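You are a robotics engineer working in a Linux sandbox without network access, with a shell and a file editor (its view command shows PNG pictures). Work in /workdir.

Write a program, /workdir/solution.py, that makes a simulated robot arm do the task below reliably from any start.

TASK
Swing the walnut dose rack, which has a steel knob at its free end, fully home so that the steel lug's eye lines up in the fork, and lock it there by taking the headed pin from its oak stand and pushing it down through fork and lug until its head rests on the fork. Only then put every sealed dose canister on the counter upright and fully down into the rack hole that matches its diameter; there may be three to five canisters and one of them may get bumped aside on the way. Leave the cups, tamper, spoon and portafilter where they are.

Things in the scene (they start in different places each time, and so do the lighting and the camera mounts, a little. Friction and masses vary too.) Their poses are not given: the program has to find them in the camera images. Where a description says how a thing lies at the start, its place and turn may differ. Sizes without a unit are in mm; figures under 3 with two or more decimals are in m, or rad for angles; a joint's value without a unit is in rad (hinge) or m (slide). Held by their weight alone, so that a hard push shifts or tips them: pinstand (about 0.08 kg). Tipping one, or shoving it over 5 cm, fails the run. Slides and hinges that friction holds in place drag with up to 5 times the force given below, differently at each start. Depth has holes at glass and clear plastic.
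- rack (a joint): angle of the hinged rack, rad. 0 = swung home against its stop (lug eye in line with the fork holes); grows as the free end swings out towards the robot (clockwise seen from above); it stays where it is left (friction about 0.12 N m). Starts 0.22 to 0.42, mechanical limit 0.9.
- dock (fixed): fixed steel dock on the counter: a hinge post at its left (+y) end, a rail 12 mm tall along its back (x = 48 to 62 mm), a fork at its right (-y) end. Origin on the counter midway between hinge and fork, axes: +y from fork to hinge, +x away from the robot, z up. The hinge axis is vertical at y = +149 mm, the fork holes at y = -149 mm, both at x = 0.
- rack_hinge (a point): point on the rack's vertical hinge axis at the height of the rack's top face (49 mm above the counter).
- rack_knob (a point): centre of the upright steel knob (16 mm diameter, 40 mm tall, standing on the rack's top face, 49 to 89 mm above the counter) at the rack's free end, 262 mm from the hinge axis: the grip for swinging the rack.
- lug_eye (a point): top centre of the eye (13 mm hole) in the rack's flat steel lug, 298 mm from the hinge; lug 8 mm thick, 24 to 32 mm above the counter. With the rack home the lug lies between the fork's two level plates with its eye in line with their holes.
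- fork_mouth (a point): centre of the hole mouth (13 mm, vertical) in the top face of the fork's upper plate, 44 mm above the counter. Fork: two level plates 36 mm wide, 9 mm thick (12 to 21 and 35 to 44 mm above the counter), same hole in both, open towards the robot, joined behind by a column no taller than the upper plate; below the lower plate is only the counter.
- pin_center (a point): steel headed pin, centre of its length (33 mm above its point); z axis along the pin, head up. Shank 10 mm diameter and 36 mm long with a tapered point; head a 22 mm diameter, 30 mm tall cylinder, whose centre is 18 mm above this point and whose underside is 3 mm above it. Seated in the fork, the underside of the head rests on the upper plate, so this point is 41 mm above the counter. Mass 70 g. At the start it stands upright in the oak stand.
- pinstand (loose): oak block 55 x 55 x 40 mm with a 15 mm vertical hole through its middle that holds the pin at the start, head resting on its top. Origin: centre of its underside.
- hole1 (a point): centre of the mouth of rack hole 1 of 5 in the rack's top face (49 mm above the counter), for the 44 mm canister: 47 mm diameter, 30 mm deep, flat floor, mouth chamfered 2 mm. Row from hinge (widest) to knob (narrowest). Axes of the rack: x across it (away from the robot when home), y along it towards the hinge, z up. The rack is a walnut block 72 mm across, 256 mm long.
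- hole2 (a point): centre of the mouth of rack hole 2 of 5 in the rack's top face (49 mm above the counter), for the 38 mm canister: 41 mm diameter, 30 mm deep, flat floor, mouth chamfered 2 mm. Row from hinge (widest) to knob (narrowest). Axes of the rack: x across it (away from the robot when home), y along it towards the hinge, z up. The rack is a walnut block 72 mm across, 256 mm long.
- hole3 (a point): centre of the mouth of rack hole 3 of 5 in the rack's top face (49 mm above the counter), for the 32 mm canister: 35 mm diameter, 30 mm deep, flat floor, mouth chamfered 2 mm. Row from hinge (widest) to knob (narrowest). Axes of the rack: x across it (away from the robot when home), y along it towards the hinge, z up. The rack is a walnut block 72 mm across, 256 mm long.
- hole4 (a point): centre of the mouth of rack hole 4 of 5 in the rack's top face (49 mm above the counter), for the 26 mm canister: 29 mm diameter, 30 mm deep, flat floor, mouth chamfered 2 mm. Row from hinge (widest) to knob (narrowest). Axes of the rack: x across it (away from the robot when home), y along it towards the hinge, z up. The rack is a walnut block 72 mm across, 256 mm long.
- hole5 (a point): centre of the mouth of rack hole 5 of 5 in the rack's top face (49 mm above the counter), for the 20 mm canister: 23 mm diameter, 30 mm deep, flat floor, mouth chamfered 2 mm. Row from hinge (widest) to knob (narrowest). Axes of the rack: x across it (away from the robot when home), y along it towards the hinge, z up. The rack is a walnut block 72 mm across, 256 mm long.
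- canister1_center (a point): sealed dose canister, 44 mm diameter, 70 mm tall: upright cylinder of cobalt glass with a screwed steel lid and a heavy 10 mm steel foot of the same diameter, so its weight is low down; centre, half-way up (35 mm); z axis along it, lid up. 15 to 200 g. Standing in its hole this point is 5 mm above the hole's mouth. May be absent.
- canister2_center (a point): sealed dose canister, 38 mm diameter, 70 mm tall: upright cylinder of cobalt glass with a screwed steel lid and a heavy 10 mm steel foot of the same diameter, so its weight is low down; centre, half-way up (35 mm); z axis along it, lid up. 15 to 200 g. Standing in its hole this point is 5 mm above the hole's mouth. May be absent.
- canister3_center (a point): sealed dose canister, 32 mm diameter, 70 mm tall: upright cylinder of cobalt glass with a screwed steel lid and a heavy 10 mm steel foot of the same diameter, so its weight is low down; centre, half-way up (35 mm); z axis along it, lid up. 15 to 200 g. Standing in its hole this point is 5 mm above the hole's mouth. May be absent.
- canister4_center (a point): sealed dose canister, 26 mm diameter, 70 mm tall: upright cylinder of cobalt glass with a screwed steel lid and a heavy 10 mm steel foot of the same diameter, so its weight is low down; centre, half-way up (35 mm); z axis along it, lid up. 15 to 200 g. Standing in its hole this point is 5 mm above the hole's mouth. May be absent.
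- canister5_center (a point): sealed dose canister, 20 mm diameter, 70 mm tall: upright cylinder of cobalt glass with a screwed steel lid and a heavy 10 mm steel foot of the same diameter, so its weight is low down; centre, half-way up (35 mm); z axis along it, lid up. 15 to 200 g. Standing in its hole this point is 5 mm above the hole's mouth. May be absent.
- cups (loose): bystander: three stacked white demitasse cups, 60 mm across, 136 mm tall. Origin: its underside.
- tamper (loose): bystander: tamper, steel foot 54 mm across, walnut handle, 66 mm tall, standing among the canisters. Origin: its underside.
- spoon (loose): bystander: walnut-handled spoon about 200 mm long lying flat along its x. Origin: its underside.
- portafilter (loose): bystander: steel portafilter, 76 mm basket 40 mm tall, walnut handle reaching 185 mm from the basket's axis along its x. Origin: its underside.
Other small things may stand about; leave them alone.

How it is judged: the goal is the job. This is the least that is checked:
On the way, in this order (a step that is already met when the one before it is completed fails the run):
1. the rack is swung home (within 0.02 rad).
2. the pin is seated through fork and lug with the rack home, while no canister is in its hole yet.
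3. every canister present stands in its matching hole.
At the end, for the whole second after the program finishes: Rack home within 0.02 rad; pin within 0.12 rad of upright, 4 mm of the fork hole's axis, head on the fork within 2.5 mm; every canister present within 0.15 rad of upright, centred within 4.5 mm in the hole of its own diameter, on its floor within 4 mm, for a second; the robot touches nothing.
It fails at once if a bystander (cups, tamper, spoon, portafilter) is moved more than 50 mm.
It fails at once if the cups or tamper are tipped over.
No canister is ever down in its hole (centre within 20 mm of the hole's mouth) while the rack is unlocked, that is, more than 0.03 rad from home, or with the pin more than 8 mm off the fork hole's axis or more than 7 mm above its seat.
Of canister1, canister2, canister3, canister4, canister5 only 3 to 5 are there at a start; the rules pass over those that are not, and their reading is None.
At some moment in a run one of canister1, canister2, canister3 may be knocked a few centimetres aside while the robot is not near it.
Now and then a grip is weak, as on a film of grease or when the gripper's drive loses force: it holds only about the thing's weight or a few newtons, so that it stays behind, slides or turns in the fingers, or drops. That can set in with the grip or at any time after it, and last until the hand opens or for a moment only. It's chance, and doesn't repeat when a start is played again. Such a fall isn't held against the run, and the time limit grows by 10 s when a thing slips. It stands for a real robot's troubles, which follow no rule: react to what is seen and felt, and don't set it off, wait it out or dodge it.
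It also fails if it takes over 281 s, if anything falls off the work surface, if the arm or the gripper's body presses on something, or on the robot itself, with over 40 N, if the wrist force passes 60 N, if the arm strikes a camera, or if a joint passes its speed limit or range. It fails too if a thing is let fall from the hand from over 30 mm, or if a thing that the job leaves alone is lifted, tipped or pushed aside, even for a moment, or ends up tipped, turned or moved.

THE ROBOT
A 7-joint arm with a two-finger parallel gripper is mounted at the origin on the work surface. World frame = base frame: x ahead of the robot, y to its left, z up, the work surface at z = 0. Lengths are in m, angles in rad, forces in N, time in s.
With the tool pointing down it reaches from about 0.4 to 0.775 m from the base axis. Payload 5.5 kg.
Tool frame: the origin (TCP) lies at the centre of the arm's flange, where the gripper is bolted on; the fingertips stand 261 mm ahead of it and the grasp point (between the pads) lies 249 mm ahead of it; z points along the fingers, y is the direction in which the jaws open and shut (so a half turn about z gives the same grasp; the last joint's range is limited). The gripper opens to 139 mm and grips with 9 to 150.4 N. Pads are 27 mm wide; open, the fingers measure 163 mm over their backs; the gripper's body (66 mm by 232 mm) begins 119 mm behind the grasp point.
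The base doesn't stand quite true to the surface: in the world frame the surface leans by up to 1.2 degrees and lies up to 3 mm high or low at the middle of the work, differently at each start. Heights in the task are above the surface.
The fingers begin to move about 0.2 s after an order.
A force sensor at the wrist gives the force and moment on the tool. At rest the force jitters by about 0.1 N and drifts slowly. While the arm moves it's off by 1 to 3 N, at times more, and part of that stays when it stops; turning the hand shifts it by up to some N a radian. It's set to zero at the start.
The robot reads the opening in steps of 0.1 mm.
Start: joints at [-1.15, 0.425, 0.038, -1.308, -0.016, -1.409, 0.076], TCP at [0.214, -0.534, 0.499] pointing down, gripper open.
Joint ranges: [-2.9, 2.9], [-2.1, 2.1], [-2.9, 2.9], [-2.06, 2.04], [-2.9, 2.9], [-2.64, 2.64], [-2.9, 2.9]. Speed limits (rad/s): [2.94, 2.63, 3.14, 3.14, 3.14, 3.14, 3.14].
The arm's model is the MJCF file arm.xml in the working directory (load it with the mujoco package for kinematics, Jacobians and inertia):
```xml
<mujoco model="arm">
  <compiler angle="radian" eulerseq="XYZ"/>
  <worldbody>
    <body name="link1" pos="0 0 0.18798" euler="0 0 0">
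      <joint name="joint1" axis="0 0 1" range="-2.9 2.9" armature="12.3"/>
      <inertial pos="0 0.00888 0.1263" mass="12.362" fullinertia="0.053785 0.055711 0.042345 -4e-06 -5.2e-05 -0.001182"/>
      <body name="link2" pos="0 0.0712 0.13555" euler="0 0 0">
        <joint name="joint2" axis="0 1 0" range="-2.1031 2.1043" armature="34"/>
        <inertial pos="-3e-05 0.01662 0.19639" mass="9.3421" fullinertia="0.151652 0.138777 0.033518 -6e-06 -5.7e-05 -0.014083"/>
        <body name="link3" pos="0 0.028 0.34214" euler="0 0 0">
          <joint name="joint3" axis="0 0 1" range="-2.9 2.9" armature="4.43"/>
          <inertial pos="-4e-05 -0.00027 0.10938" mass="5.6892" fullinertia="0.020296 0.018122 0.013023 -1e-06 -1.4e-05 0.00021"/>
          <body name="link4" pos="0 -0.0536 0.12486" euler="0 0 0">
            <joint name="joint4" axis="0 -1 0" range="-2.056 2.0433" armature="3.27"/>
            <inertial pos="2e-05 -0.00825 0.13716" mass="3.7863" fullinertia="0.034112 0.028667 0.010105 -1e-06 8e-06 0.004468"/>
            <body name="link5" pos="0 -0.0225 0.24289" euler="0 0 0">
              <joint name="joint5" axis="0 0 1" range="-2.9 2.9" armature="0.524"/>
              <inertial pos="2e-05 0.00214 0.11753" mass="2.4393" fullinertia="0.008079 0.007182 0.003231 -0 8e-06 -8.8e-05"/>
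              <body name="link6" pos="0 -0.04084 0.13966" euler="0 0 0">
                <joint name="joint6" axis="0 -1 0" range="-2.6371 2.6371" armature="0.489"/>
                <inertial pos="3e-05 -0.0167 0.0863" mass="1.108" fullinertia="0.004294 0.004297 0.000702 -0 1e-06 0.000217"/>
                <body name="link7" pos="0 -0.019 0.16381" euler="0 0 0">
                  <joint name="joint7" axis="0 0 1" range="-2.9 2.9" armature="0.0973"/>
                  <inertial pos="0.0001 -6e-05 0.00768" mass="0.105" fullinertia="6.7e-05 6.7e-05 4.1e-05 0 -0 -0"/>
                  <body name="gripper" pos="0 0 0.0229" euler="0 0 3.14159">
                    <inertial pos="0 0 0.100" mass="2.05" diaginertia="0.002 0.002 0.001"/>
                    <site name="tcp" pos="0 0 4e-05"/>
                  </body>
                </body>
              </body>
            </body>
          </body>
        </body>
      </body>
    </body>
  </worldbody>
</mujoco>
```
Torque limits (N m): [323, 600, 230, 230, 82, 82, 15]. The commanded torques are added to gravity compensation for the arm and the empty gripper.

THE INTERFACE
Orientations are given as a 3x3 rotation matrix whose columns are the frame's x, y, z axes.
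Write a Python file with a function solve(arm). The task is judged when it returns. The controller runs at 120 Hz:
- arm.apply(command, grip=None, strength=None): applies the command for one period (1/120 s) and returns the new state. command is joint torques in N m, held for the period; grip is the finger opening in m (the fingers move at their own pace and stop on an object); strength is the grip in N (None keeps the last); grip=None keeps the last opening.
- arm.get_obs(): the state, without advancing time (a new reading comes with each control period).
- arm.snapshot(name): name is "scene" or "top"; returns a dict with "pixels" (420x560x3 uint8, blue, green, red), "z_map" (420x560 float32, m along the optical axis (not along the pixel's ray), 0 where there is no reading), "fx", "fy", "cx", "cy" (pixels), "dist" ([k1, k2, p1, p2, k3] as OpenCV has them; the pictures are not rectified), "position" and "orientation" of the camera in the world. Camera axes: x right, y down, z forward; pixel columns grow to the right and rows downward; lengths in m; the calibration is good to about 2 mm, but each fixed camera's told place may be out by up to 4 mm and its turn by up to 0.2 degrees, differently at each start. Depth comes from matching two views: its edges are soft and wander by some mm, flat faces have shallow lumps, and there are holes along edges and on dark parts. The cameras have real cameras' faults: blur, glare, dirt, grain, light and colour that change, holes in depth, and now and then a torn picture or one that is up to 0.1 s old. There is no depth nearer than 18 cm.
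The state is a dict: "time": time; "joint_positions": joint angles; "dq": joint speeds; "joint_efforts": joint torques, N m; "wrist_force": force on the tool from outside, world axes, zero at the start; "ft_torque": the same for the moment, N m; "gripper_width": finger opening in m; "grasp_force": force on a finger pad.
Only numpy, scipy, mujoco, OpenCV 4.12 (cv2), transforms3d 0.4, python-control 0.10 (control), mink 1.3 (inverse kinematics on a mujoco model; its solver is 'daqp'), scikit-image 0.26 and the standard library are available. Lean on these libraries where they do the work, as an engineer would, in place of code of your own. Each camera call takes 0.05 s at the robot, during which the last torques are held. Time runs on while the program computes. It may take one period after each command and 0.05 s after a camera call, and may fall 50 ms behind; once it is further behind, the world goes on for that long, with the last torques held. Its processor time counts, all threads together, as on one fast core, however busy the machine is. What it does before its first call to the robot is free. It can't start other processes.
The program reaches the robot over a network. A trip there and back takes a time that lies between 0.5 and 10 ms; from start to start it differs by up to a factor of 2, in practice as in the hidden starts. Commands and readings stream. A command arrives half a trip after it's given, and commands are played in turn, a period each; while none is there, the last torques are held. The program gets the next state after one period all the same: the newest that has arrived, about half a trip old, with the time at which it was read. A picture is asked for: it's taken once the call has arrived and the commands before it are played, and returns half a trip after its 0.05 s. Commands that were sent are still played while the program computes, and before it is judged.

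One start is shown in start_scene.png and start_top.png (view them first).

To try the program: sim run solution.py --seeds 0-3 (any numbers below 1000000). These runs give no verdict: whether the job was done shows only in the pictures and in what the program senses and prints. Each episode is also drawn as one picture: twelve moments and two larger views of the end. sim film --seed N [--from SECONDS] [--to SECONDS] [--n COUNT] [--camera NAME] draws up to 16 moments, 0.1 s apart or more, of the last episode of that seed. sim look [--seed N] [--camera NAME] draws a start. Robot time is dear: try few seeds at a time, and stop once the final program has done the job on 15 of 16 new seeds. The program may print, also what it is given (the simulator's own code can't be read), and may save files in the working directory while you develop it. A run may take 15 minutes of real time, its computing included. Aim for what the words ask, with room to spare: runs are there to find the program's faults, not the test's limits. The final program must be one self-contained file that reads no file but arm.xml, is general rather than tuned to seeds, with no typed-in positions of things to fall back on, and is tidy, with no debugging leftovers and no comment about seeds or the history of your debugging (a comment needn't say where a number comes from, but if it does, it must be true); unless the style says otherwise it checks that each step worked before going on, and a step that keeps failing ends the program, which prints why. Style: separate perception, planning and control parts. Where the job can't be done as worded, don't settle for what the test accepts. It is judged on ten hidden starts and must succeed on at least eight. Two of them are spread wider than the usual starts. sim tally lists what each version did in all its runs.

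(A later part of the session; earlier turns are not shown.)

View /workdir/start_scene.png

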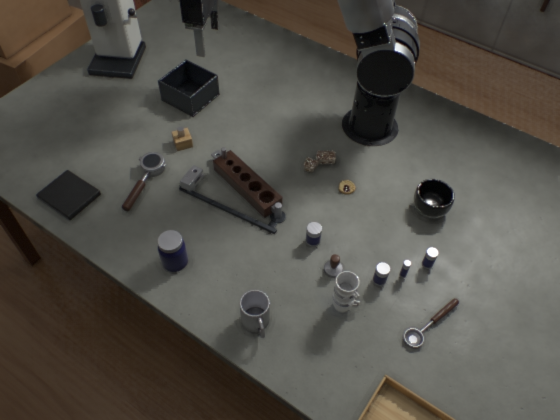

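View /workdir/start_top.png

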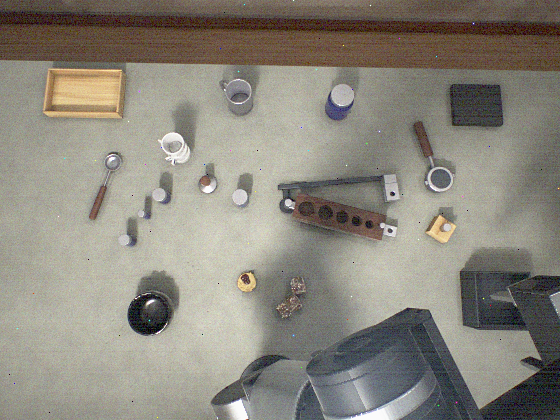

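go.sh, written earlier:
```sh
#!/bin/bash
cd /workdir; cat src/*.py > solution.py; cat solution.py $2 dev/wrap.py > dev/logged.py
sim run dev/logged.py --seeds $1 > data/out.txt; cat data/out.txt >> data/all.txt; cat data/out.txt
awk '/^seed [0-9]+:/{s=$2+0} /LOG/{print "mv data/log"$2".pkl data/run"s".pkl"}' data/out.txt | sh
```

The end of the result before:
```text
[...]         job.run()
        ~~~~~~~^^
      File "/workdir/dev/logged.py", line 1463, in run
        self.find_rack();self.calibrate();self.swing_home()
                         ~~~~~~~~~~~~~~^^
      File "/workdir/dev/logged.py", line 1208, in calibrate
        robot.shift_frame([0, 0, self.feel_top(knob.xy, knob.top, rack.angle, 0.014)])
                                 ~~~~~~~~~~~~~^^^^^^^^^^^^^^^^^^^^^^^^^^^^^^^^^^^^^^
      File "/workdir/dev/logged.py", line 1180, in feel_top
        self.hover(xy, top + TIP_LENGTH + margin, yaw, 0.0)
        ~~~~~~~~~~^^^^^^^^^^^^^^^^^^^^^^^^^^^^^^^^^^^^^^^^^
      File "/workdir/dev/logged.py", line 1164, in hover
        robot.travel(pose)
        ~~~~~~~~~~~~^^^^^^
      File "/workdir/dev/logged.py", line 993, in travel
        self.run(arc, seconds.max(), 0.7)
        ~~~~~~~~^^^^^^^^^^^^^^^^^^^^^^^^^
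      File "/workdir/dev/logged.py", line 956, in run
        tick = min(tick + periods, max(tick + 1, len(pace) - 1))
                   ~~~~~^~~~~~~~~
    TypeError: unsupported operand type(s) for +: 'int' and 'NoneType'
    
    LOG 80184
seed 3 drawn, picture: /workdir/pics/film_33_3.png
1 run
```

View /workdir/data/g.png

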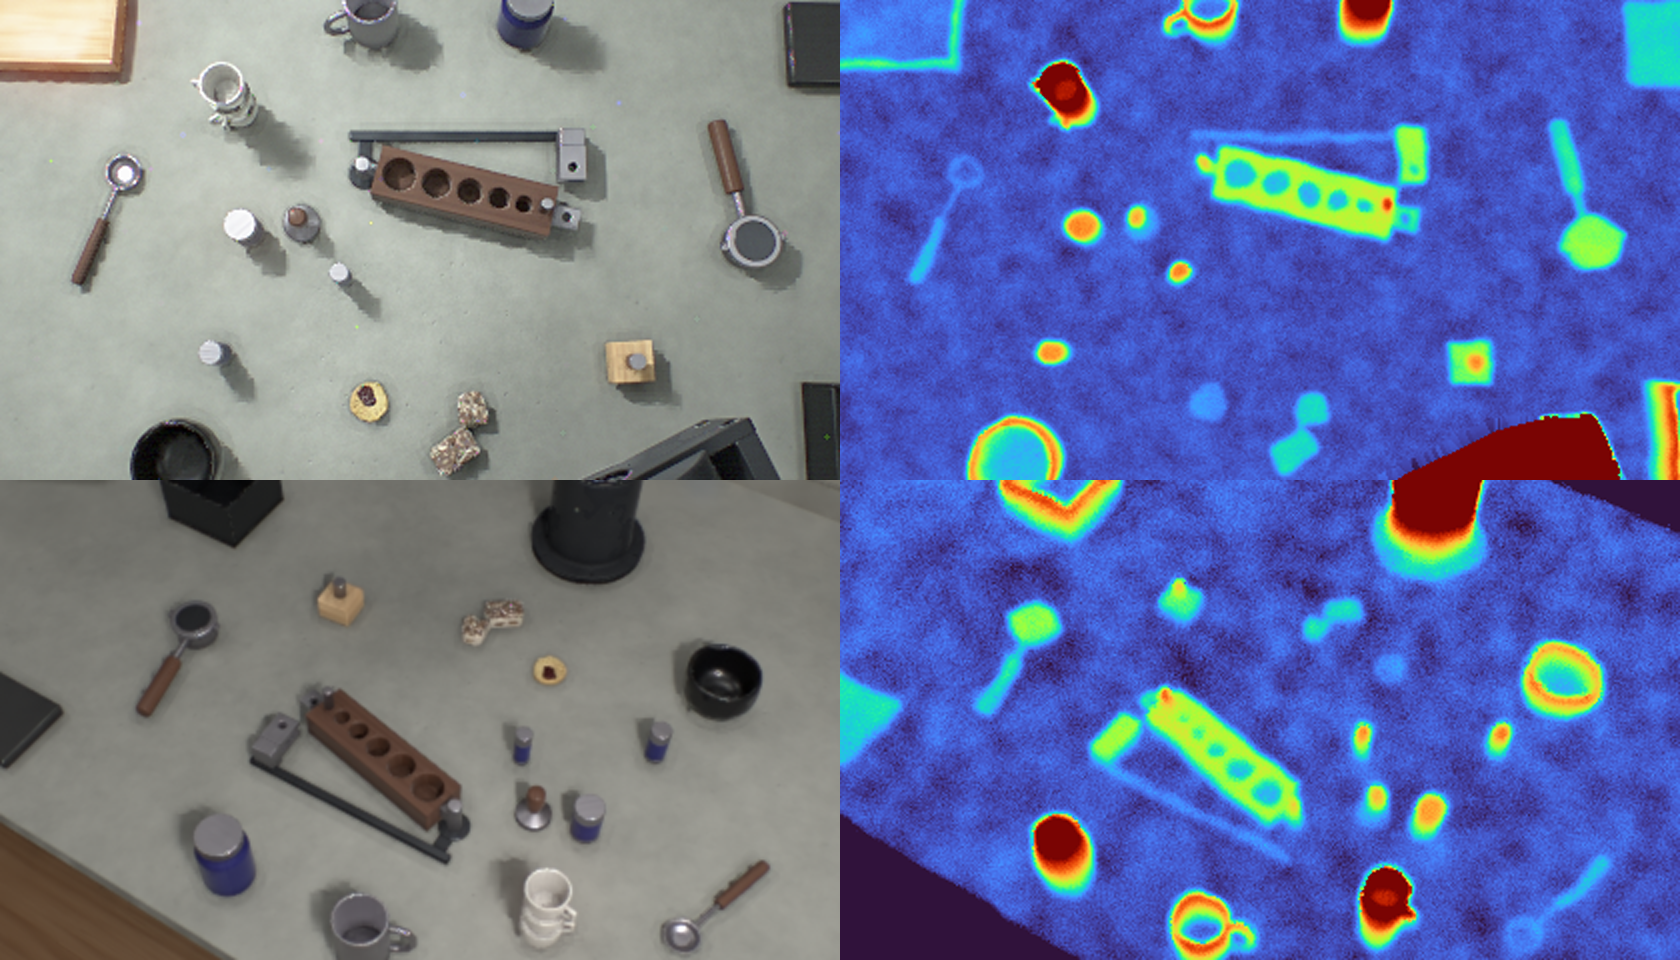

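```bash
cd /workdir; python - <<'E'
p='dev/wrap.py';s=open(p).read()
s=s.replace("        st(self,pose);o","        n=st(self,pose);o").replace("o['joint_positions']])\n","o['joint_positions']])\n        return n\n");open(p,'w').write(s)
p='src/d_ctl.py';s=open(p).read()
a=s.index("    def set_frame");b=s.index("    def step(")
s=s[:a]+'''    def adopt_frame(self, frame):
        """Ease over from the base frame to the counter frame, squaring the hand up with it."""
        turn = Rotation.from_matrix(frame.rotation).as_rotvec()

        def blend(u):
            self.kinematics.frame = Frame(Rotation.from_rotvec(u * turn).as_matrix(), u * frame.origin)
            return self.target

        self.run(blend, 0.1, 0.3)

    def shift_frame(self, offset):
        """Move the frame that poses refer to, while the hand stays where it is."""
        frame = self.kinematics.frame
        self.kinematics.frame = Frame(frame.rotation, frame.origin + frame.rotation @ offset)
        self.target[:3] -= offset

'''+s[b:]
open(p,'w').write(s)
E
sed -i 's/robot.set_frame(/robot.adopt_frame(/' src/e_job.py; wc -l src/*; dev/go.sh 3 dev/lay.py;  python dev/lk.py 3 300 >/dev/null
```

View /workdir/data/g.png

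```text
  120 src/a_head.py
  472 src/b_perc.py
  194 src/c_plan.py
  305 src/d_ctl.py
  368 src/e_job.py
 1459 total
seed 3: ran (162.38 s, 10.92 s of it while the program computed)
  peaks (forces smoothed over 0.04 s; joint_speed as a share of its limit): {'wrist_N': 24.9, 'joint_speed': 0.55}
  printed:
       3.4 s  found the rack 0.24 rad from home
      18.4 s  touch corrects the cameras by [-1.6  1.7 -2.2] mm
      31.3 s  the rack is home 0.0059 0.0006
      57.2 s  the pin has fallen
    Fallen(xy=array([ 0.49764823, -0.19918752]), angle=np.float64(4.71053223565932), diameter=0.022, length=0.066) 0.290478227176641
      65.8 s  the grip on the fallen part is weak: gripping again
      75.0 s  insert False [0.02 0.03 6.46] [-0.  -0.1 -0.2]
      85.3 s  the rack is locked
    LOG 80184
seed 3 drawn, picture: /workdir/pics/film_34_3.png
1 run
```

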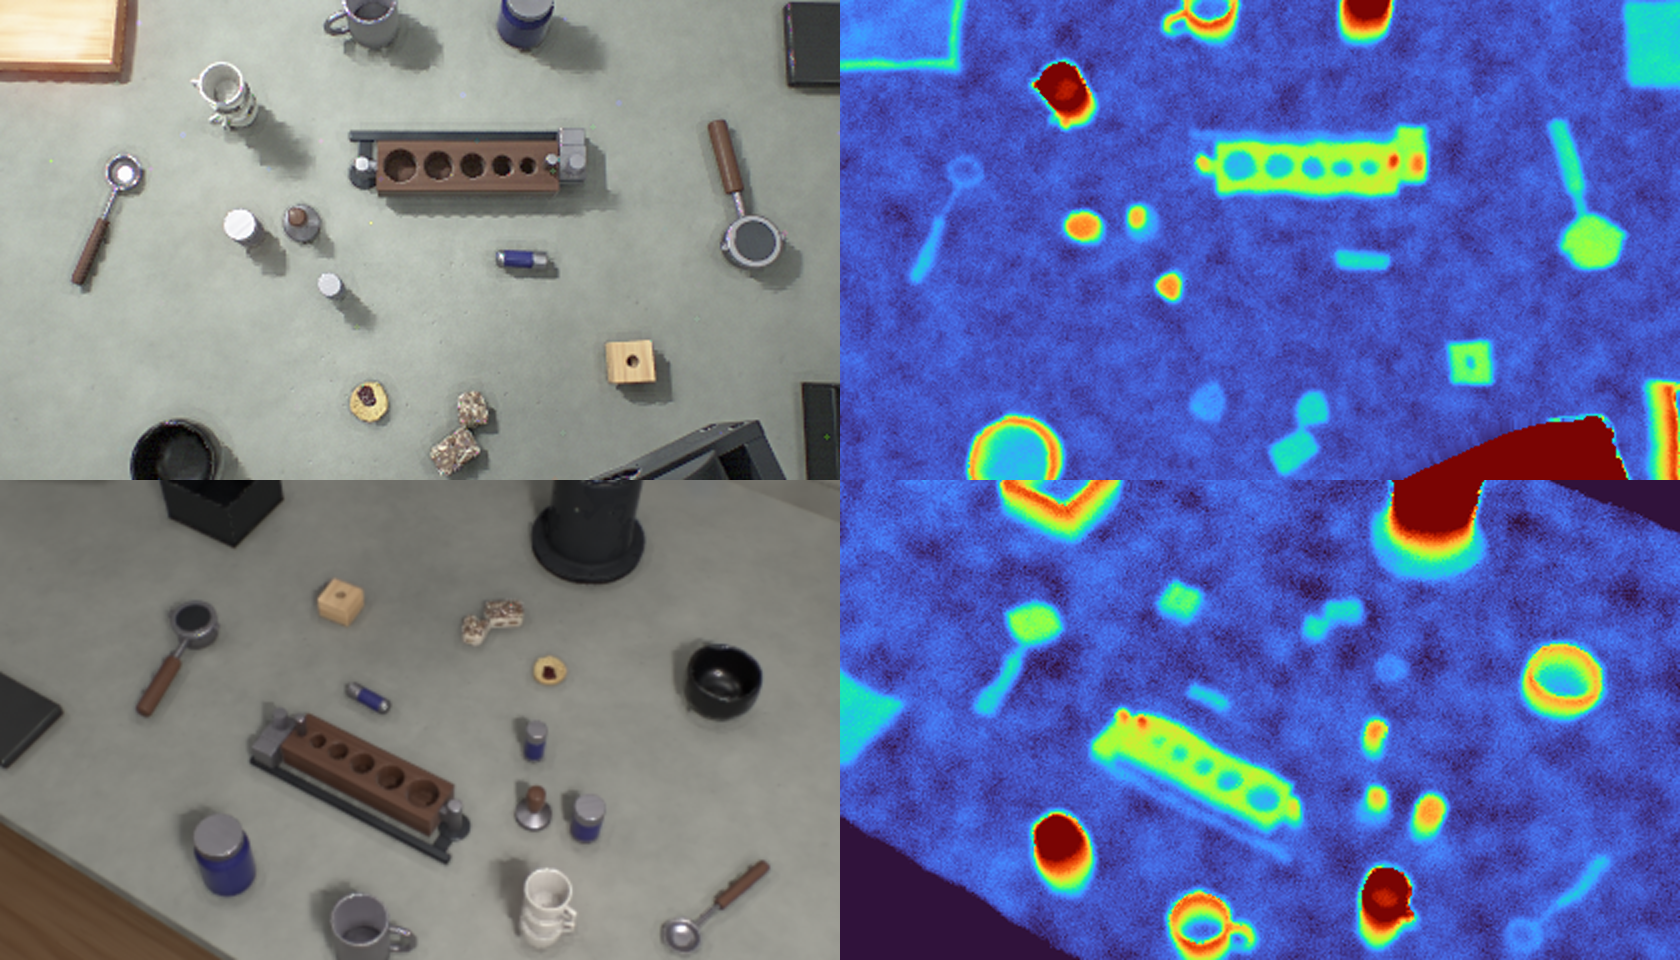

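```bash
cd /workdir; python - <<'E'
p='src/b_perc.py';s=open(p).read()
s=s.replace('''def lid_first(views, canister):
    return canister
''','''def lid_first(views, canister):
    """Settle which end of a lying canister is the lid: its steel band is longer than the foot's."""
    half, radius = canister.length / 2, canister.diameter / 2
    turn = np.linspace(-0.6, 0.6, 7)

    def hoops(thing, stations):
        side = heading(thing.angle + np.pi / 2)
        xy = (thing.xy + np.multiply.outer(stations, heading(thing.angle))[:, None]
              + np.multiply.outer(radius * np.sin(turn), side))
        tangents = at_height(np.multiply.outer(np.cos(turn), side), -np.sin(turn))
        return at_height(xy, radius * (1 + np.cos(turn))), tangents

    def agreement(thing):
        glass = np.linspace(FOOT_HEIGHT - half, half - LID_HEIGHT, 12)
        steel = np.r_[glass[0] - [0.003, 0.006], glass[-1] + [0.003, 0.006]]
        score = -0.2 * np.sum(((thing.xy - canister.xy) / 0.004) ** 2)
        for view in views:
            score += view.edge_strength(*hoops(thing, [-half, half])).sum()
            score += 10 * (view.tint(hoops(thing, steel)[0], thing.xy).mean()
                           - view.tint(hoops(thing, glass)[0], thing.xy).mean())
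        return score

    return max((replace(canister, xy=canister.xy + shift * heading(canister.angle), angle=canister.angle + flip)
                for flip in (0, np.pi) for shift in np.linspace(-0.008, 0.008, 17)), key=agreement)
''')
open(p,'w').write(s)
p='src/a_head.py';s=open(p).read()
s=s.replace("CANISTER_HEIGHT = 0.070","CANISTER_HEIGHT, FOOT_HEIGHT = 0.070, 0.010").replace("RACK_ARM = 0.020\n","RACK_ARM = 0.020\nLID_HEIGHT = 0.020\n");open(p,'w').write(s)
E
cp -r data/run3 data/run903
cat > dev/t6.py <<'E'
import sys;sys.path.insert(0,'dev')
import lk
from lk import *
import matplotlib;matplotlib.use('Agg');import matplotlib.pyplot as P
B=bursts(sys.argv[1]);f,r,sh=setup(B)
S=[survey([View(B[k][2],f),View(B[k+1][2],f,sh)],r) for k in range(2,len(B)) if B[k][1]=='top']
def mymax(it,key=None,**k):
    it=list(it)
    if len(it)==34: v=np.array([key(x) for x in it]).reshape(2,17);print(v.max(1),v.argmax(1))
    return __builtins__.max(it,key=key,**k) if key else __builtins__.max(it)
fig,ax=P.subplots(3,figsize=(12,12))
for s in S[1:]:
    try:c=find_fallen(s,S[0],DIAMETERS,False)
    except Failure as e:print(e);continue
    print('->',c)
    lk.max=mymax;lid_first(s.views,c);del lk.max
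    u=np.arange(-.05,.05,.0005)
    for v,a in zip(s.views,ax):
        pr=v.sample(v.colour,at_height(c.xy+u[:,None]*heading(c.angle),c.diameter))
        for k,cc in enumerate('bgr'):a.plot(u*1e3,pr[:,k],cc)
        a.grid(True)
    al,ac=np.mgrid[-.05:.05:.0003,-.02:.02:.0003]
    ax[2].imshow(np.hstack([v.sample(v.colour,at_height(c.xy+al[...,None]*heading(c.angle)+ac[...,None]*heading(c.angle+np.pi/2),c.diameter)).transpose(1,0,2)[...,::-1]/255 for v in s.views]))
P.savefig('data/p.png',dpi=80)
E
python dev/t6.py 903
```

View /workdir/data/p.png

```text
Fallen(xy=array([ 0.49810802, -0.20436766]), angle=np.float64(1.510077121530729), diameter=np.float64(0.02), length=0.07) 0.5117496819538478
a canister is missing and cannot be found
None inf
a canister is missing and cannot be found
Fallen(xy=array([ 0.49728936, -0.13493841]), angle=np.float64(1.5219757450606064), diameter=np.float64(0.026), length=0.07) 0.22996514117943495
-> Fallen(xy=array([ 0.49733816, -0.1339396 ]), angle=np.float64(4.6635683986503995), diameter=np.float64(0.026), length=0.07)
[9.23671615 7.10849159] [8 4]
Fallen(xy=array([ 0.49848737, -0.13498945]), angle=np.float64(4.650430831316521), diameter=np.float64(0.026), length=0.07) 0.22925738038066673
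-> Fallen(xy=array([ 0.49854929, -0.13399137]), angle=np.float64(4.650430831316521), diameter=np.float64(0.026), length=0.07)
[9.3735383  7.20642059] [7 4]
Fallen(xy=array([ 0.49744204, -0.13373442]), angle=np.float64(4.658785196577137), diameter=np.float64(0.026), length=0.07) 0.21487634059888028
-> Fallen(xy=array([ 0.49744204, -0.13373442]), angle=np.float64(4.658785196577137), diameter=np.float64(0.026), length=0.07)
[9.30797505 7.17645733] [8 4]
```

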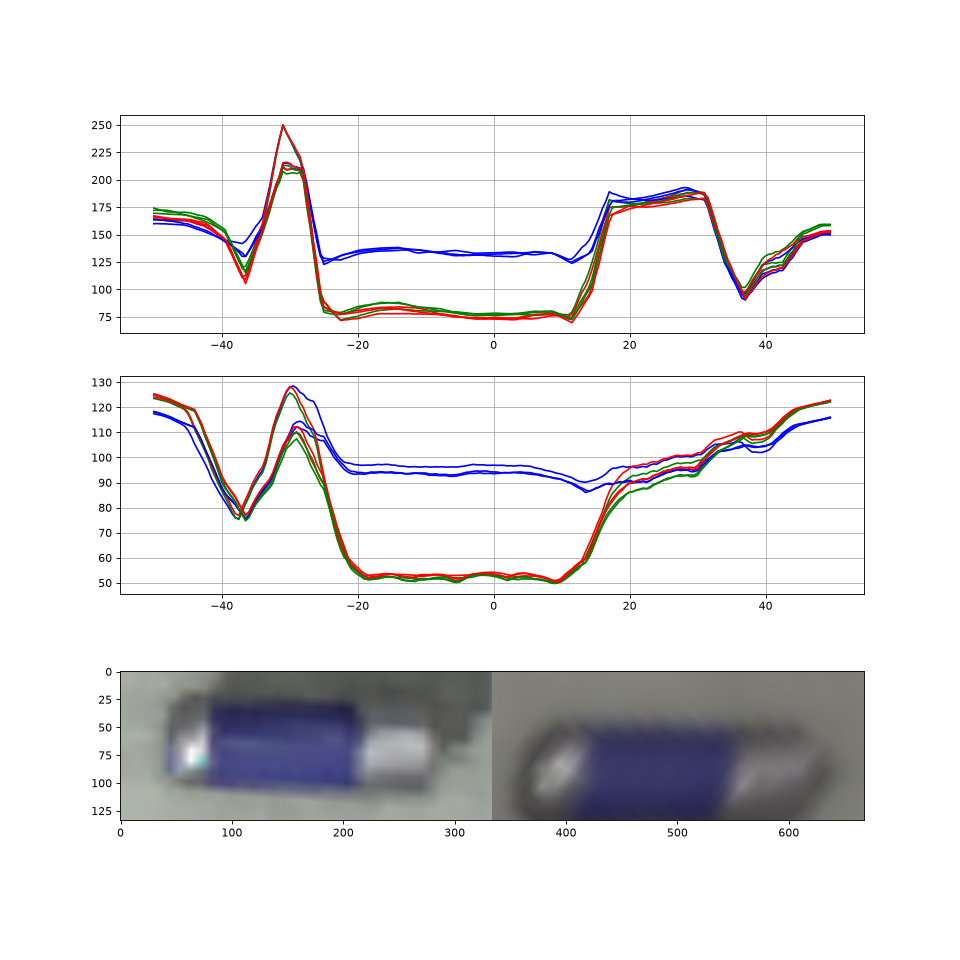

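```bash
cd /workdir; python - <<'E'
p='src/b_perc.py';s=open(p).read()
s=s.replace("    print(thing, misfit)\n","").replace("if misfit > 0.5:","if misfit > 0.55:")
s=s.replace("""        clutter[np.linalg.norm(GRID - pin.xy, axis=-1) < STAND_WIDTH / np.sqrt(2)] = STAND_TOP
""","""        distance = np.linalg.norm(GRID - pin.xy, axis=-1)
        clutter[(distance < STAND_WIDTH / 2) | ((distance < STAND_WIDTH * 0.7) & (clutter > STAND_TOP))] = STAND_TOP
""").replace("earlier.clutter, 9)","earlier.clutter, 5)")
s=s.replace("""    relief = np.clip(view.sample(view.height, at_height(GRID[::2, ::2], RACK_TOP)), 0, RACK_TOP)
""","""    relief = np.pad(np.clip(view.sample(view.height, at_height(GRID[::2, ::2], RACK_TOP)), 0, RACK_TOP),
                    ((0, 20), (0, 0)))
""")
s=s.replace('''def paint(''','''def canister_on_rack(views, rack):
    """A canister that was left standing on the rack's top face, if there is one."""
    view, top = views[0], RACK_TOP + CANISTER_HEIGHT
    xy = rack.point(*np.mgrid[RACK_ARM:RACK_ARM + RACK_LENGTH:CELL, -RACK_WIDTH / 2:RACK_WIDTH / 2:CELL])
    lid = view.sample(view.height, at_height(xy, top)) > top - 0.018
    if lid.sum() < 15:
        return None
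    return sharpen(views, fit_cylinder(view, xy[lid].mean(0), top, KNOB_TOP)[0], DIAMETERS)


def paint(''')
s=s.replace("""    present = [stands_at(views[0], thing.xy, thing.top) for thing in seated]
""","""    present = [stands_at(views[0], thing.xy, thing.top) for thing in seated]
    if stray := canister_on_rack(views, rack):
        canisters.append(stray)
""")
s=s.replace("""    return view.sample(view.height, at_height(xy + 0.004 * ring(8), top)).mean() > top - 0.02""","""    return -0.02 < view.sample(view.height, at_height(xy + 0.004 * ring(8), top)).mean() - top < 0.012""").replace("reaches up to about `top`","ends at about `top`")
open(p,'w').write(s)

p='src/c_plan.py';s=open(p).read()
s=s.replace("""        return len(grasp.yaws), round(""","""        return canister.top, len(grasp.yaws), round(""")
s=s.replace("    def ease(canister):\n","    \"\"\"One left on top of the rack, or else the one with most room around it.\"\"\"\n    def ease(canister):\n")
open(p,'w').write(s)

p='src/e_job.py';s=open(p).read()
a=s.index("        self.attempt(\"find");b=s.index("    def say(")
s=s[:a]+'''        self.attempt("find the rack", self.find_rack)
        self.attempt("feel for the rack", self.calibrate)
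        self.attempt("swing the rack home", self.swing_home)
        self.repeat("lock the rack", self.lock, ATTEMPTS)
        self.repeat("load a canister", self.load, len(DIAMETERS) + ATTEMPTS)
        self.say(f"done: the rack is locked and holds {len(self.seated)} canisters")

    def attempt(self, name, step):
        for _ in range(ATTEMPTS):
            try:
                return step()
            except Failure as failure:
                self.say(f"could not {name}: {failure}")
                self.scene = None
        raise Stuck(f"could not {name} in {ATTEMPTS} attempts")

    def repeat(self, name, step, rounds):
        if not any(self.attempt(name, step) for _ in range(rounds)):
            raise Stuck(f"tried to {name} {rounds} times and it is still not finished")

'''+s[b:]
s=s.replace("except (Failure, Stuck) as","except Stuck as")
s=s.replace("        self.lookout = self.robot.target.copy()\n","""        start = self.robot.target
        aside = np.hypot(*start[:2]) * heading(np.arctan2(start[1], start[0]) + np.copysign(0.18, start[1]))
        self.lookout = hand_pose(aside, start[2], start[3])
""")
s=s.replace("        self.pin_seated = False\n","        self.last_hole = None        # the hole that a canister was last taken to\n        self.pin_seated = False\n")
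s=s.replace("""        if filled - self.seated:
            hole, seated = min(filled - self.seated), False
        elif scene.canisters and empty:""","""        clear = all(canister.top == CANISTER_HEIGHT for canister in scene.canisters)
        if clear and filled - self.seated:
            if filled - self.seated != {self.last_hole}:
                raise Failure("something stands in a hole that it was not meant for")
            hole, seated = self.last_hole, False
        elif scene.canisters and empty:""")
s=s.replace("""        empty = [d for hole, d in enumerate(DIAMETERS) if hole not in filled]
        self.seated &= filled
""","""        empty = [d for hole, d in enumerate(DIAMETERS) if hole not in self.seated]
""")
s=s.replace("            hole = np.argmin(np.abs(DIAMETERS - diameter))","            hole = self.last_hole = np.argmin(np.abs(DIAMETERS - diameter))")
s=s.replace("""            return False
        else:
            return True
""","""            return False
        elif filled != self.seated:
            raise Failure("a canister that was put in its hole is not seen there")
        else:
            return True
""").replace("elif len(filled) < self.canister_count","elif len(self.seated) < self.canister_count")
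s=s.replace("8.0, 0.012)","8.0, 0.018, top + TIP_LENGTH + 0.008)").replace("self.rack.home + np.pi / 2, 0.02)","self.rack.home + np.pi / 2, 0.035)")
a=s.index("        lifted = robot.move_z(path");b=s.index("    def insert(")
s=s[:a]+'''        if robot.move_z(path[0, 2], 0.08, trouble) and robot.follow(poses[1:], 0.15, trouble):
            return
        if not lost():
            at_start = np.linalg.norm(robot.target[:2] - start[:2]) < 0.002
            if at_start or (stands_anywhere and is_free(heights, robot.target[:2], size / 2 + 0.005)):
                self.set_down(start[2] if at_start else hang)
                raise Failure("the grip weakened or the load caught, so it was put down")
            self.say("the load is unsteady and there is no place to put it down: going on")
            poses = poses[np.linalg.norm(path - robot.target[:3], axis=1).argmin():]
            if not robot.grip_is_weak:
                poses[:, 2] += 0.015
            robot.follow(poses[-max(len(poses) - 1, 1):], 0.12, lambda: lost() or struck(25))
        if lost():
            robot.hold(0.5)
            raise Failure("the load slipped out of the hand")
        if np.linalg.norm(robot.target[:2] - goal) > 0.005:
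            raise Stuck("something is in the load's way")

'''+s[b:]
s=s.replace("""        def struck():
            return np.linalg.norm(robot.force) > 12
""","""        def struck(limit):
            return np.linalg.norm(robot.force) > limit
""").replace("struck() or","struck(12) or")
open(p,'w').write(s)
E
cat > dev/inj.py <<'E'

import random
_carry=Job.carry;_insert=Job.insert;n=[0]
def carry(self,heights,goal,yaw,size,hang,anyw):
    r=self.robot
    if size>.05: return _carry(self,heights,goal,yaw,size,hang,anyw)
    done=self.__dict__.setdefault('done',set())
    if not anyw and 'pin' not in done:
        done.add('pin');print('INJ drop pin')
        spot=np.array([self.rack.fork[0]-.12,self.rack.fork[1]+.03])
        _carry(self,heights,spot,r.target[3]+.5,size,hang,anyw)
        p=r.target.copy();p[4]=.25;r.follow(p,.1);r.release(.02);r.hold(1);raise Failure('inj')
    if anyw and size<.03 and 'lay' not in done:
        done.add('lay');print('INJ lay')
        spot=np.array([self.rack.point(.2)[0]-.12,-.06])
        _carry(self,heights,spot,r.nearest_yaw(spot,0.0),size,hang,anyw);t=1.1
        p=r.target.copy();p[4]=t*np.sign(np.cos(p[3]));p[2]=hang*np.cos(t)+size/2*np.sin(abs(t))+.025
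        assert r.kinematics.can_follow([r.target,p])
        r.follow(p,.05);r.tare();r.press(0.02,2.5,.02);r.release(.012);r.hold(.5);r.withdraw(.05)
        global plan_righting
        pr=plan_righting
        def once(*a):
            global plan_righting
            plan_righting=lambda h,th,*b:pr(h,th,*b) if np.sin(th.angle)>0 else None
        plan_righting=once
        raise Failure('inj')
    if anyw and size>.03 and 'top' not in done:
        done.add('top');print('INJ on rack')
        g=self.rack.point(.216,-.014)
        _carry(self,heights,g,yaw,size,hang,anyw);self.set_down(RACK_TOP+hang);raise Failure('inj')
    return _carry(self,heights,goal,yaw,size,hang,anyw)
def insert(self,xy,*a,**k):
    n[0]+=1;e=[0,.0028,.005,.003,0,0,0,0][n[0]-1]*heading(n[0]*2.1);print('INJ offset',e)
    return _insert(self,xy+e,*a,**k)
Job.carry=carry;Job.insert=insert
E
dev/go.sh 13,15 dev/inj.py
```

```text
seed 13: ran (115.94 s, 9.28 s of it while the program computed)
  peaks (forces smoothed over 0.04 s; joint_speed as a share of its limit): {'wrist_N': 18.79, 'joint_speed': 0.55}
  printed:
       3.9 s  found the rack 0.23 rad from home
      18.8 s  touch corrects the cameras by [-2.9 -1.5 -0.4] mm
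      31.9 s  the rack is home 0.0068 0.0047
    INJ drop pin
      46.8 s  could not lock the rack: inj
      50.6 s  the pin has fallen
    INJ offset [-0.  0.]
      76.6 s  insert False [-0.09 -0.01  6.4 ] [ 0. -0. -0.]
      88.2 s  the rack is locked
    INJ on rack
     105.4 s  could not load a canister: inj
     108.5 s  could not load a canister: there is no room for the fingers beside the canister
     110.7 s  could not load a canister: there is no room for the fingers beside the canister
     113.7 s  could not load a canister: there is no room for the fingers beside the canister
     113.7 s  stopped: could not load a canister in 4 attempts
    LOG 81731
seed 15: ran (104.5 s, 5.84 s of it while the program computed)
  peaks (forces smoothed over 0.04 s; joint_speed as a share of its limit): {'wrist_N': 30.07, 'joint_speed': 0.59}
  printed:
       4.3 s  found the rack 0.33 rad from home
      19.1 s  touch corrects the cameras by [ 1.1 -2.7 -2.4] mm
      32.3 s  the rack is home -0.0007 0.0104
    INJ drop pin
      47.2 s  could not lock the rack: inj
      50.7 s  the pin has fallen
    INJ offset [-0.  0.]
      76.3 s  insert True [-0.1  -0.15 31.65] [0.5 0.1 5.4]
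      77.8 s  insert True [ 2.68 -0.07 33.01] [-0.2  0.7  6.6]
      79.2 s  insert True [ 0.85  2.61 33.77] [-1.1  0.8  6.8]
      80.9 s  insert True [-1.48  2.41 32.34] [ 0.7 -0.5  5.3]
      82.8 s  insert True [-1.620e+00  3.000e-02  3.073e+01] [-0.2  0.7  5.6]
      84.5 s  insert True [-0.81 -1.72 30.26] [0.4 0.7 5.5]
      86.2 s  insert True [ 0.93 -1.84 31.07] [-0.6  0.2  5.9]
      88.0 s  insert True [ 3.76  0.16 33.85] [-1.   0.2  5.5]
      89.3 s  insert True [ 4.41  3.43 36.11] [-0.7  0.4  6.5]
      91.0 s  insert True [ 1.64  5.63 36.25] [-0.5 -0.5  5.9]
      92.7 s  insert True [-2.03  5.66 36.7 ] [0.  0.1 5.7]
      94.3 s  insert True [-5.06  3.32 36.97] [ 0.6 -0.2  5.4]
      95.8 s  insert True [-6.12 -0.22 37.17] [ 0.5 -0.   5.4]
      97.4 s  insert True [-4.95 -3.81 37.23] [0.5 0.  5.7]
      99.0 s  insert True [-2.01 -5.9  37.29] [ 0.6 -0.   5.7]
     100.5 s  insert True [ 1.62 -5.8  37.22] [0.7 0.  5.6]
     102.1 s  insert True [ 4.66 -3.63 37.03] [0.2 0.2 6.1]
     102.6 s  stopped: the load does not go into its hole
    LOG 10501
seed 13 drawn, picture: /workdir/pics/film_36_13.png
seed 15 drawn, picture: /workdir/pics/film_36_15.png
2 run
```

```bash
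cd /workdir; python dev/lk.py 15 50 >/dev/null; cp data/g.png data/p1.png; python dev/lk.py 13 108 >/dev/null; sim film --seed 15 --from 52 --to 78 --n 16; python dev/pl.py 15 50 80; python - <<'E'
import sys;sys.path.insert(0,'dev')
from lk import *
B=bursts(13);f,r,sh=setup(B)
k=[k for k in range(len(B)) if B[k][1]=='top'][-1]
s=survey([View(B[k][2],f),View(B[k+1][2],f,sh)],r);print(s.canisters,s.filled,r.local(s.canisters[-1].xy),plan_grasp(s,s.canisters[-1]))
B=bursts(15);f,r,sh=setup(B)
S=[survey([View(B[k][2],f),View(B[k+1][2],f,sh)],r) for k in range(2,len(B)) if B[k][1]=='top']
print(find_fallen(S[1],S[0],[.022],True))
E
```

View /workdir/data/p1.png

View /workdir/data/p.png

View /workdir/pics/film_36_15.png

```text
picture: /workdir/pics/part_2_15.png
[Upright(xy=array([0.51465792, 0.34584979]), diameter=np.float64(0.038), top=0.07), Upright(xy=array([0.37177056, 0.3829993 ]), diameter=np.float64(0.02), top=0.07), Upright(xy=array([ 0.63350363, -0.1089463 ]), diameter=np.float64(0.032), top=0.11900000000000001)] [np.False_, np.False_, np.False_, np.False_, np.True_] (np.float64(0.2171182621826465), np.float64(-0.013250363775165195)) Grasp(yaws=[np.float64(0.6108652381980153)], clearance=np.float64(-0.002357472979633315), room_to_turn=False)
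Fallen(xy=array([ 0.43767023, -0.24657442]), angle=np.float64(2.7688437248637467), diameter=0.022, length=0.066)
```

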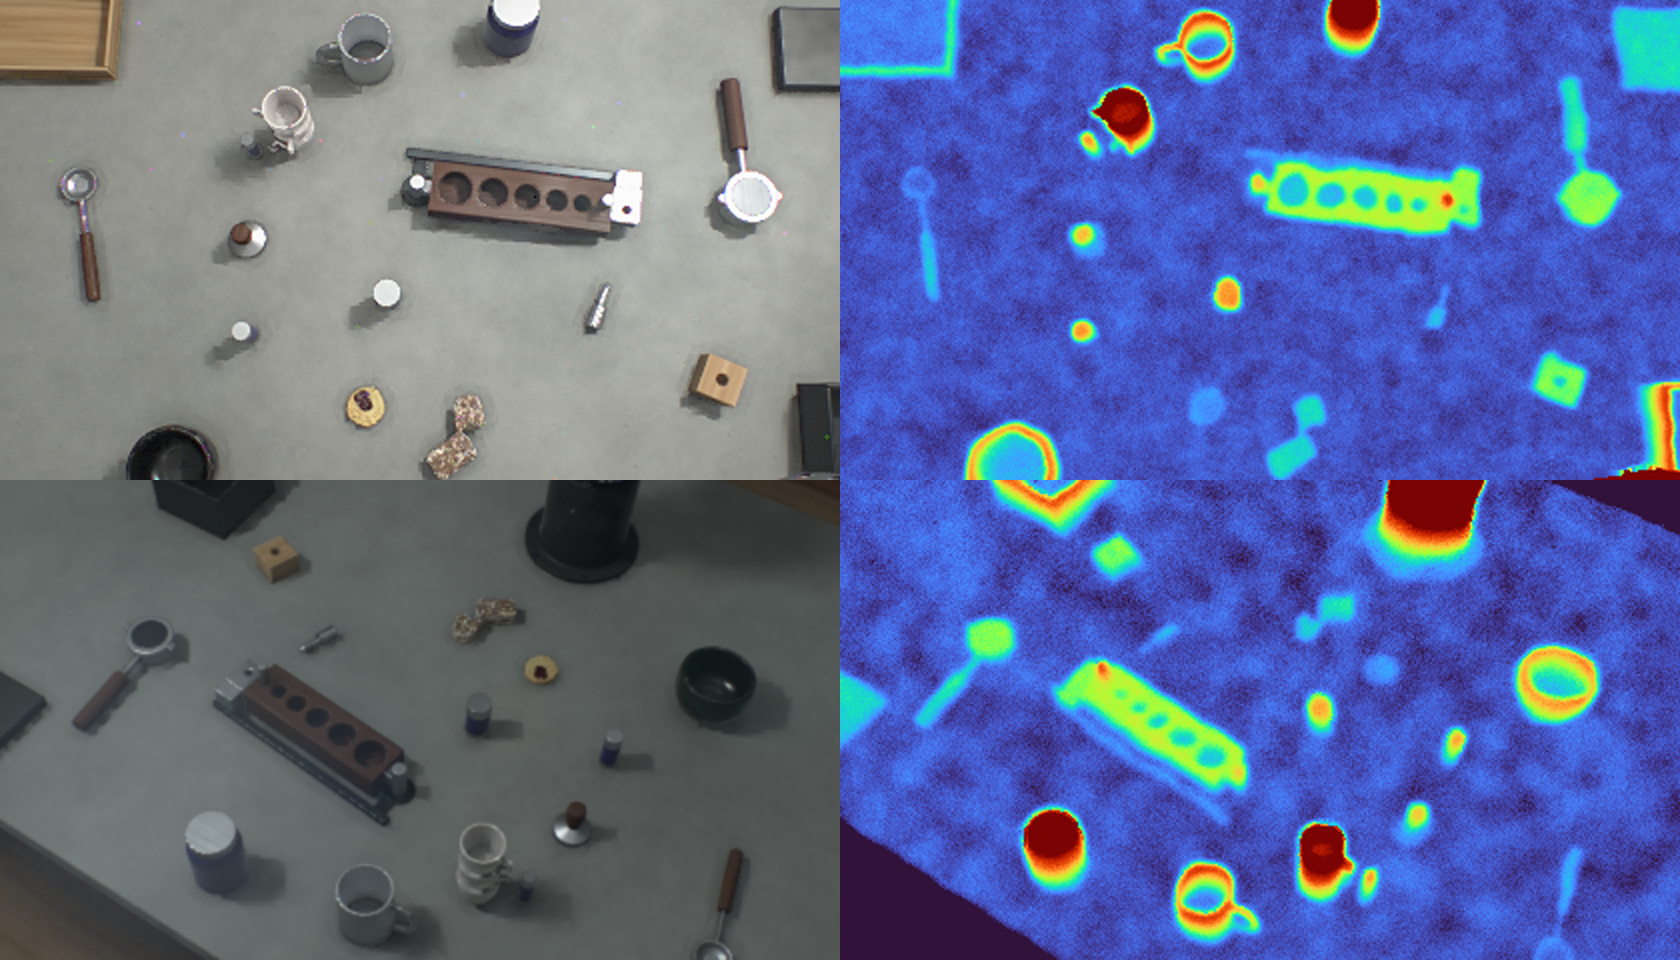

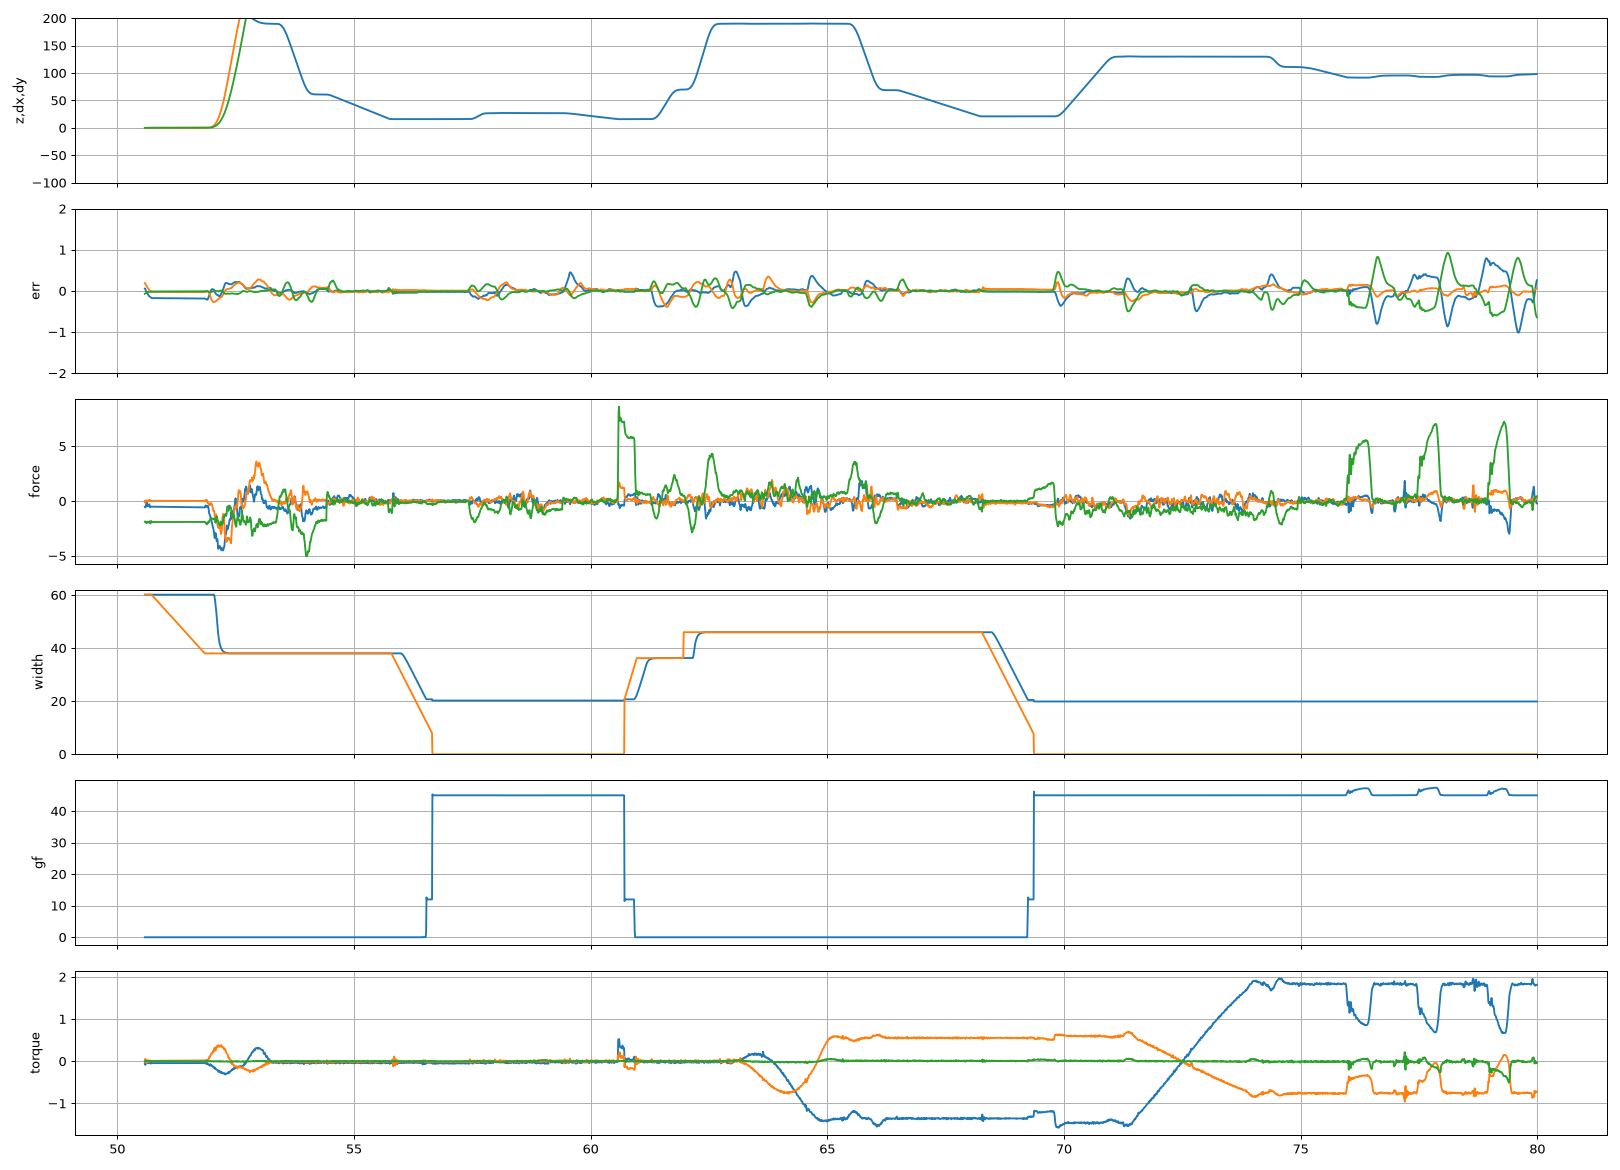

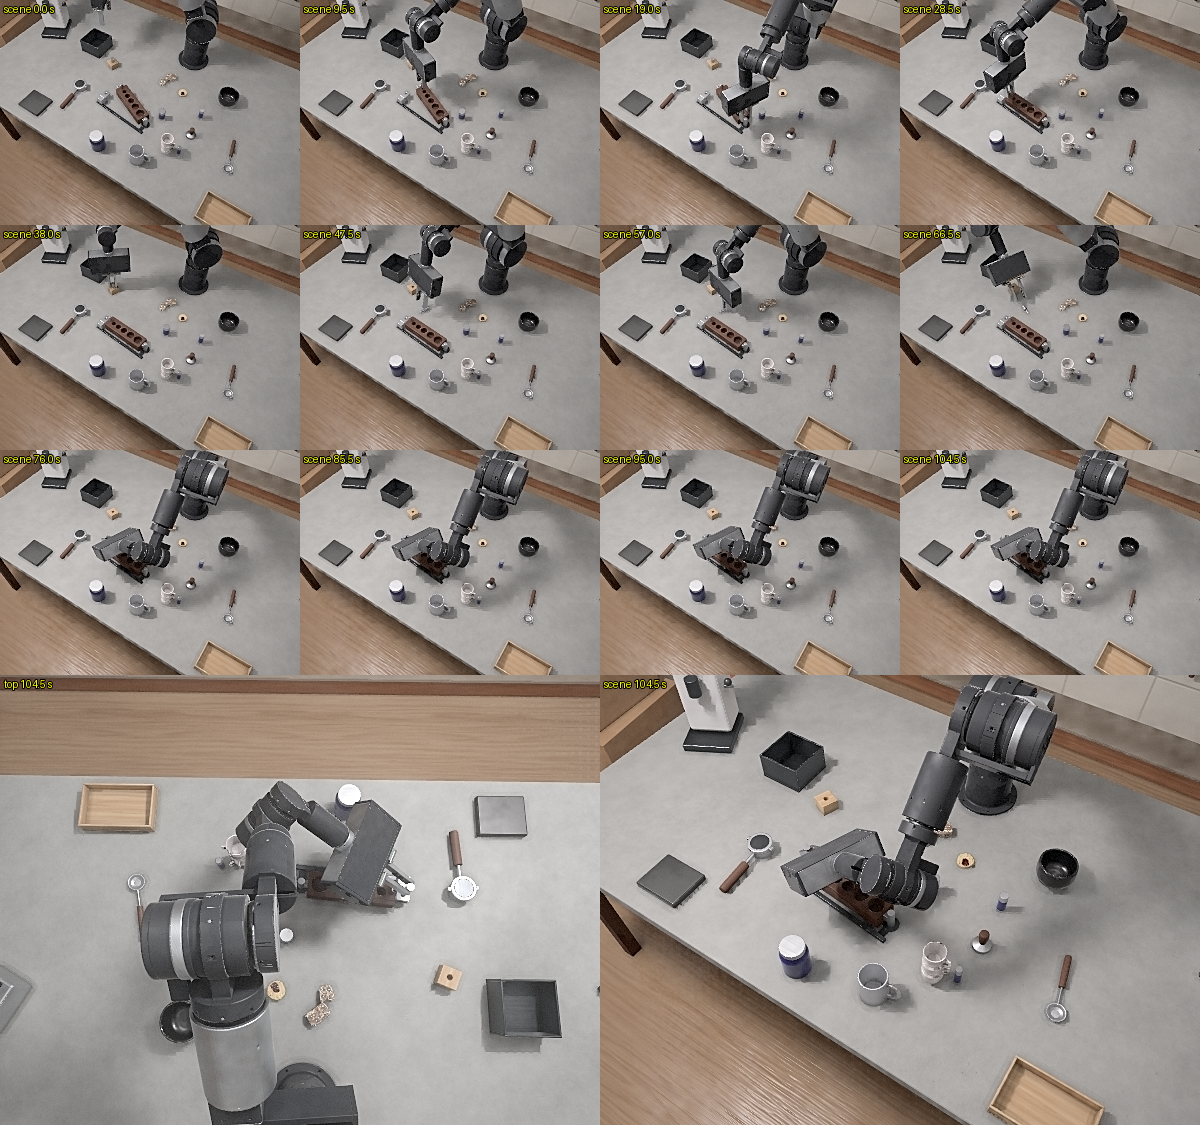

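```bash
cd /workdir; python - <<'E'
p='src/c_plan.py';s=open(p).read()
s=s.replace('''def hand_fits(heights, pose, opening, margin):
    """Whether the fingers, the gripper's body and the wrist keep clear of obstacles at a pose."""
    finger = box((-PAD_WIDTH / 2 - margin, PAD_WIDTH / 2 + margin),
                 (opening / 2, opening / 2 + FINGER_THICKNESS + margin), (-BODY_SETBACK, TIP_LENGTH))
''','''def hand_fits(heights, pose, opening):
    """Whether the hand, open or shut, and the wrist keep clear of obstacles at a pose."""
    half_size = np.array([PAD_WIDTH / 2, opening / 2 + FINGER_THICKNESS]) + 0.003
    fingers = box(*zip(-half_size, half_size), (-BODY_SETBACK, TIP_LENGTH))
''').replace("np.r_[finger, finger * [1, -1, 1], body","np.r_[fingers, body").replace("opening, 0.004)","opening)").replace("opening, 0.0)","opening)").replace("width + 2 * gap, 0.003)","width + 2 * gap)").replace("held + [0, 0, 0.015, 0, 0]","held + [0, 0, 0.017, 0, 0]")
open(p,'w').write(s)
p='src/b_perc.py';s=open(p).read()
s=s.replace("""        canisters.append(stray)
""","""        canisters.append(stray)
        present = [there and np.linalg.norm(thing.xy - stray.xy) > (thing.diameter + stray.diameter) / 2 - 0.003
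                   for thing, there in zip(seated, present)]
""")
open(p,'w').write(s)
E
python - <<'E'
import sys;sys.path.insert(0,'dev')
from lk import *
import time
np.set_printoptions(precision=3,suppress=True)
k=Kinematics()
for sd in (13,15,903):
  B=bursts(sd);f,r,sh=setup(B)
  S=[survey([View(B[j][2],f),View(B[j+1][2],f,sh)],r) for j in range(2,len(B)) if B[j][1]=='top']
  pin=find_fallen(S[1],S[0],[.022],True);H=without_fallen(S[1],S[0],pin)
  for a in np.arange(0,6.2,1.55):
    th=replace(pin,angle=a);t=time.process_time();st=np.r_[r.fork,.008]
    P=plan_righting(H,th,k.can_follow,st) or plan_relaying(H,th,k.can_follow,st)[-1]
    print(sd,a,P[1],P[-1],round(time.process_time()-t,2))
  if sd==13:print(plan_grasp(S[-1],S[-1].canisters[-1]),S[-1].filled)
E
```

```text
13 0.0 [ 0.527 -0.142  0.021 -3.534  0.65 ] [ 0.638 -0.2    0.06  -3.534 -0.921] 0.07
13 1.55 [ 0.527 -0.142  0.021 -3.534  0.65 ] [ 0.638 -0.2    0.06  -3.534 -0.921] 0.15
13 3.1 [ 0.527 -0.142  0.021 -3.534  0.65 ] [ 0.638 -0.2    0.06  -3.534 -0.921] 0.21
13 4.65 [ 0.527 -0.142  0.021 -3.534  0.65 ] [ 0.638 -0.2    0.06  -3.534 -0.921] 0.31
Grasp(yaws=[np.float64(2.6179938779914944), np.float64(4.188790204786391)], clearance=np.float64(0.010920826287845764), room_to_turn=np.False_) [np.False_, np.False_, np.False_, np.False_, np.False_]
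15 0.0 [ 0.473 -0.227  0.021 -3.927  0.65 ] [ 0.564 -0.288  0.06  -3.927 -0.921] 0.06
15 1.55 [ 0.437 -0.222  0.021 -3.534  0.65 ] [ 0.567 -0.29   0.06  -3.534 -0.921] 0.07
15 3.1 [ 0.437 -0.222  0.021 -3.534  0.65 ] [ 0.567 -0.29   0.06  -3.534 -0.921] 0.13
15 4.65 [ 0.437 -0.222  0.021 -3.534  0.65 ] [ 0.567 -0.29   0.06  -3.534 -0.921] 0.22
903 0.0 [ 0.497 -0.182  0.021 -3.534  0.65 ] [ 0.624 -0.212  0.06  -3.534 -0.921] 0.06
903 1.55 [ 0.497 -0.182  0.021 -3.534  0.65 ] [ 0.624 -0.212  0.06  -3.534 -0.921] 0.13
903 3.1 [ 0.497 -0.182  0.021 -3.534  0.65 ] [ 0.624 -0.212  0.06  -3.534 -0.921] 0.2
903 4.65 [ 0.497 -0.182  0.021 -3.534  0.65 ] [ 0.624 -0.212  0.06  -3.534 -0.921] 0.31
```

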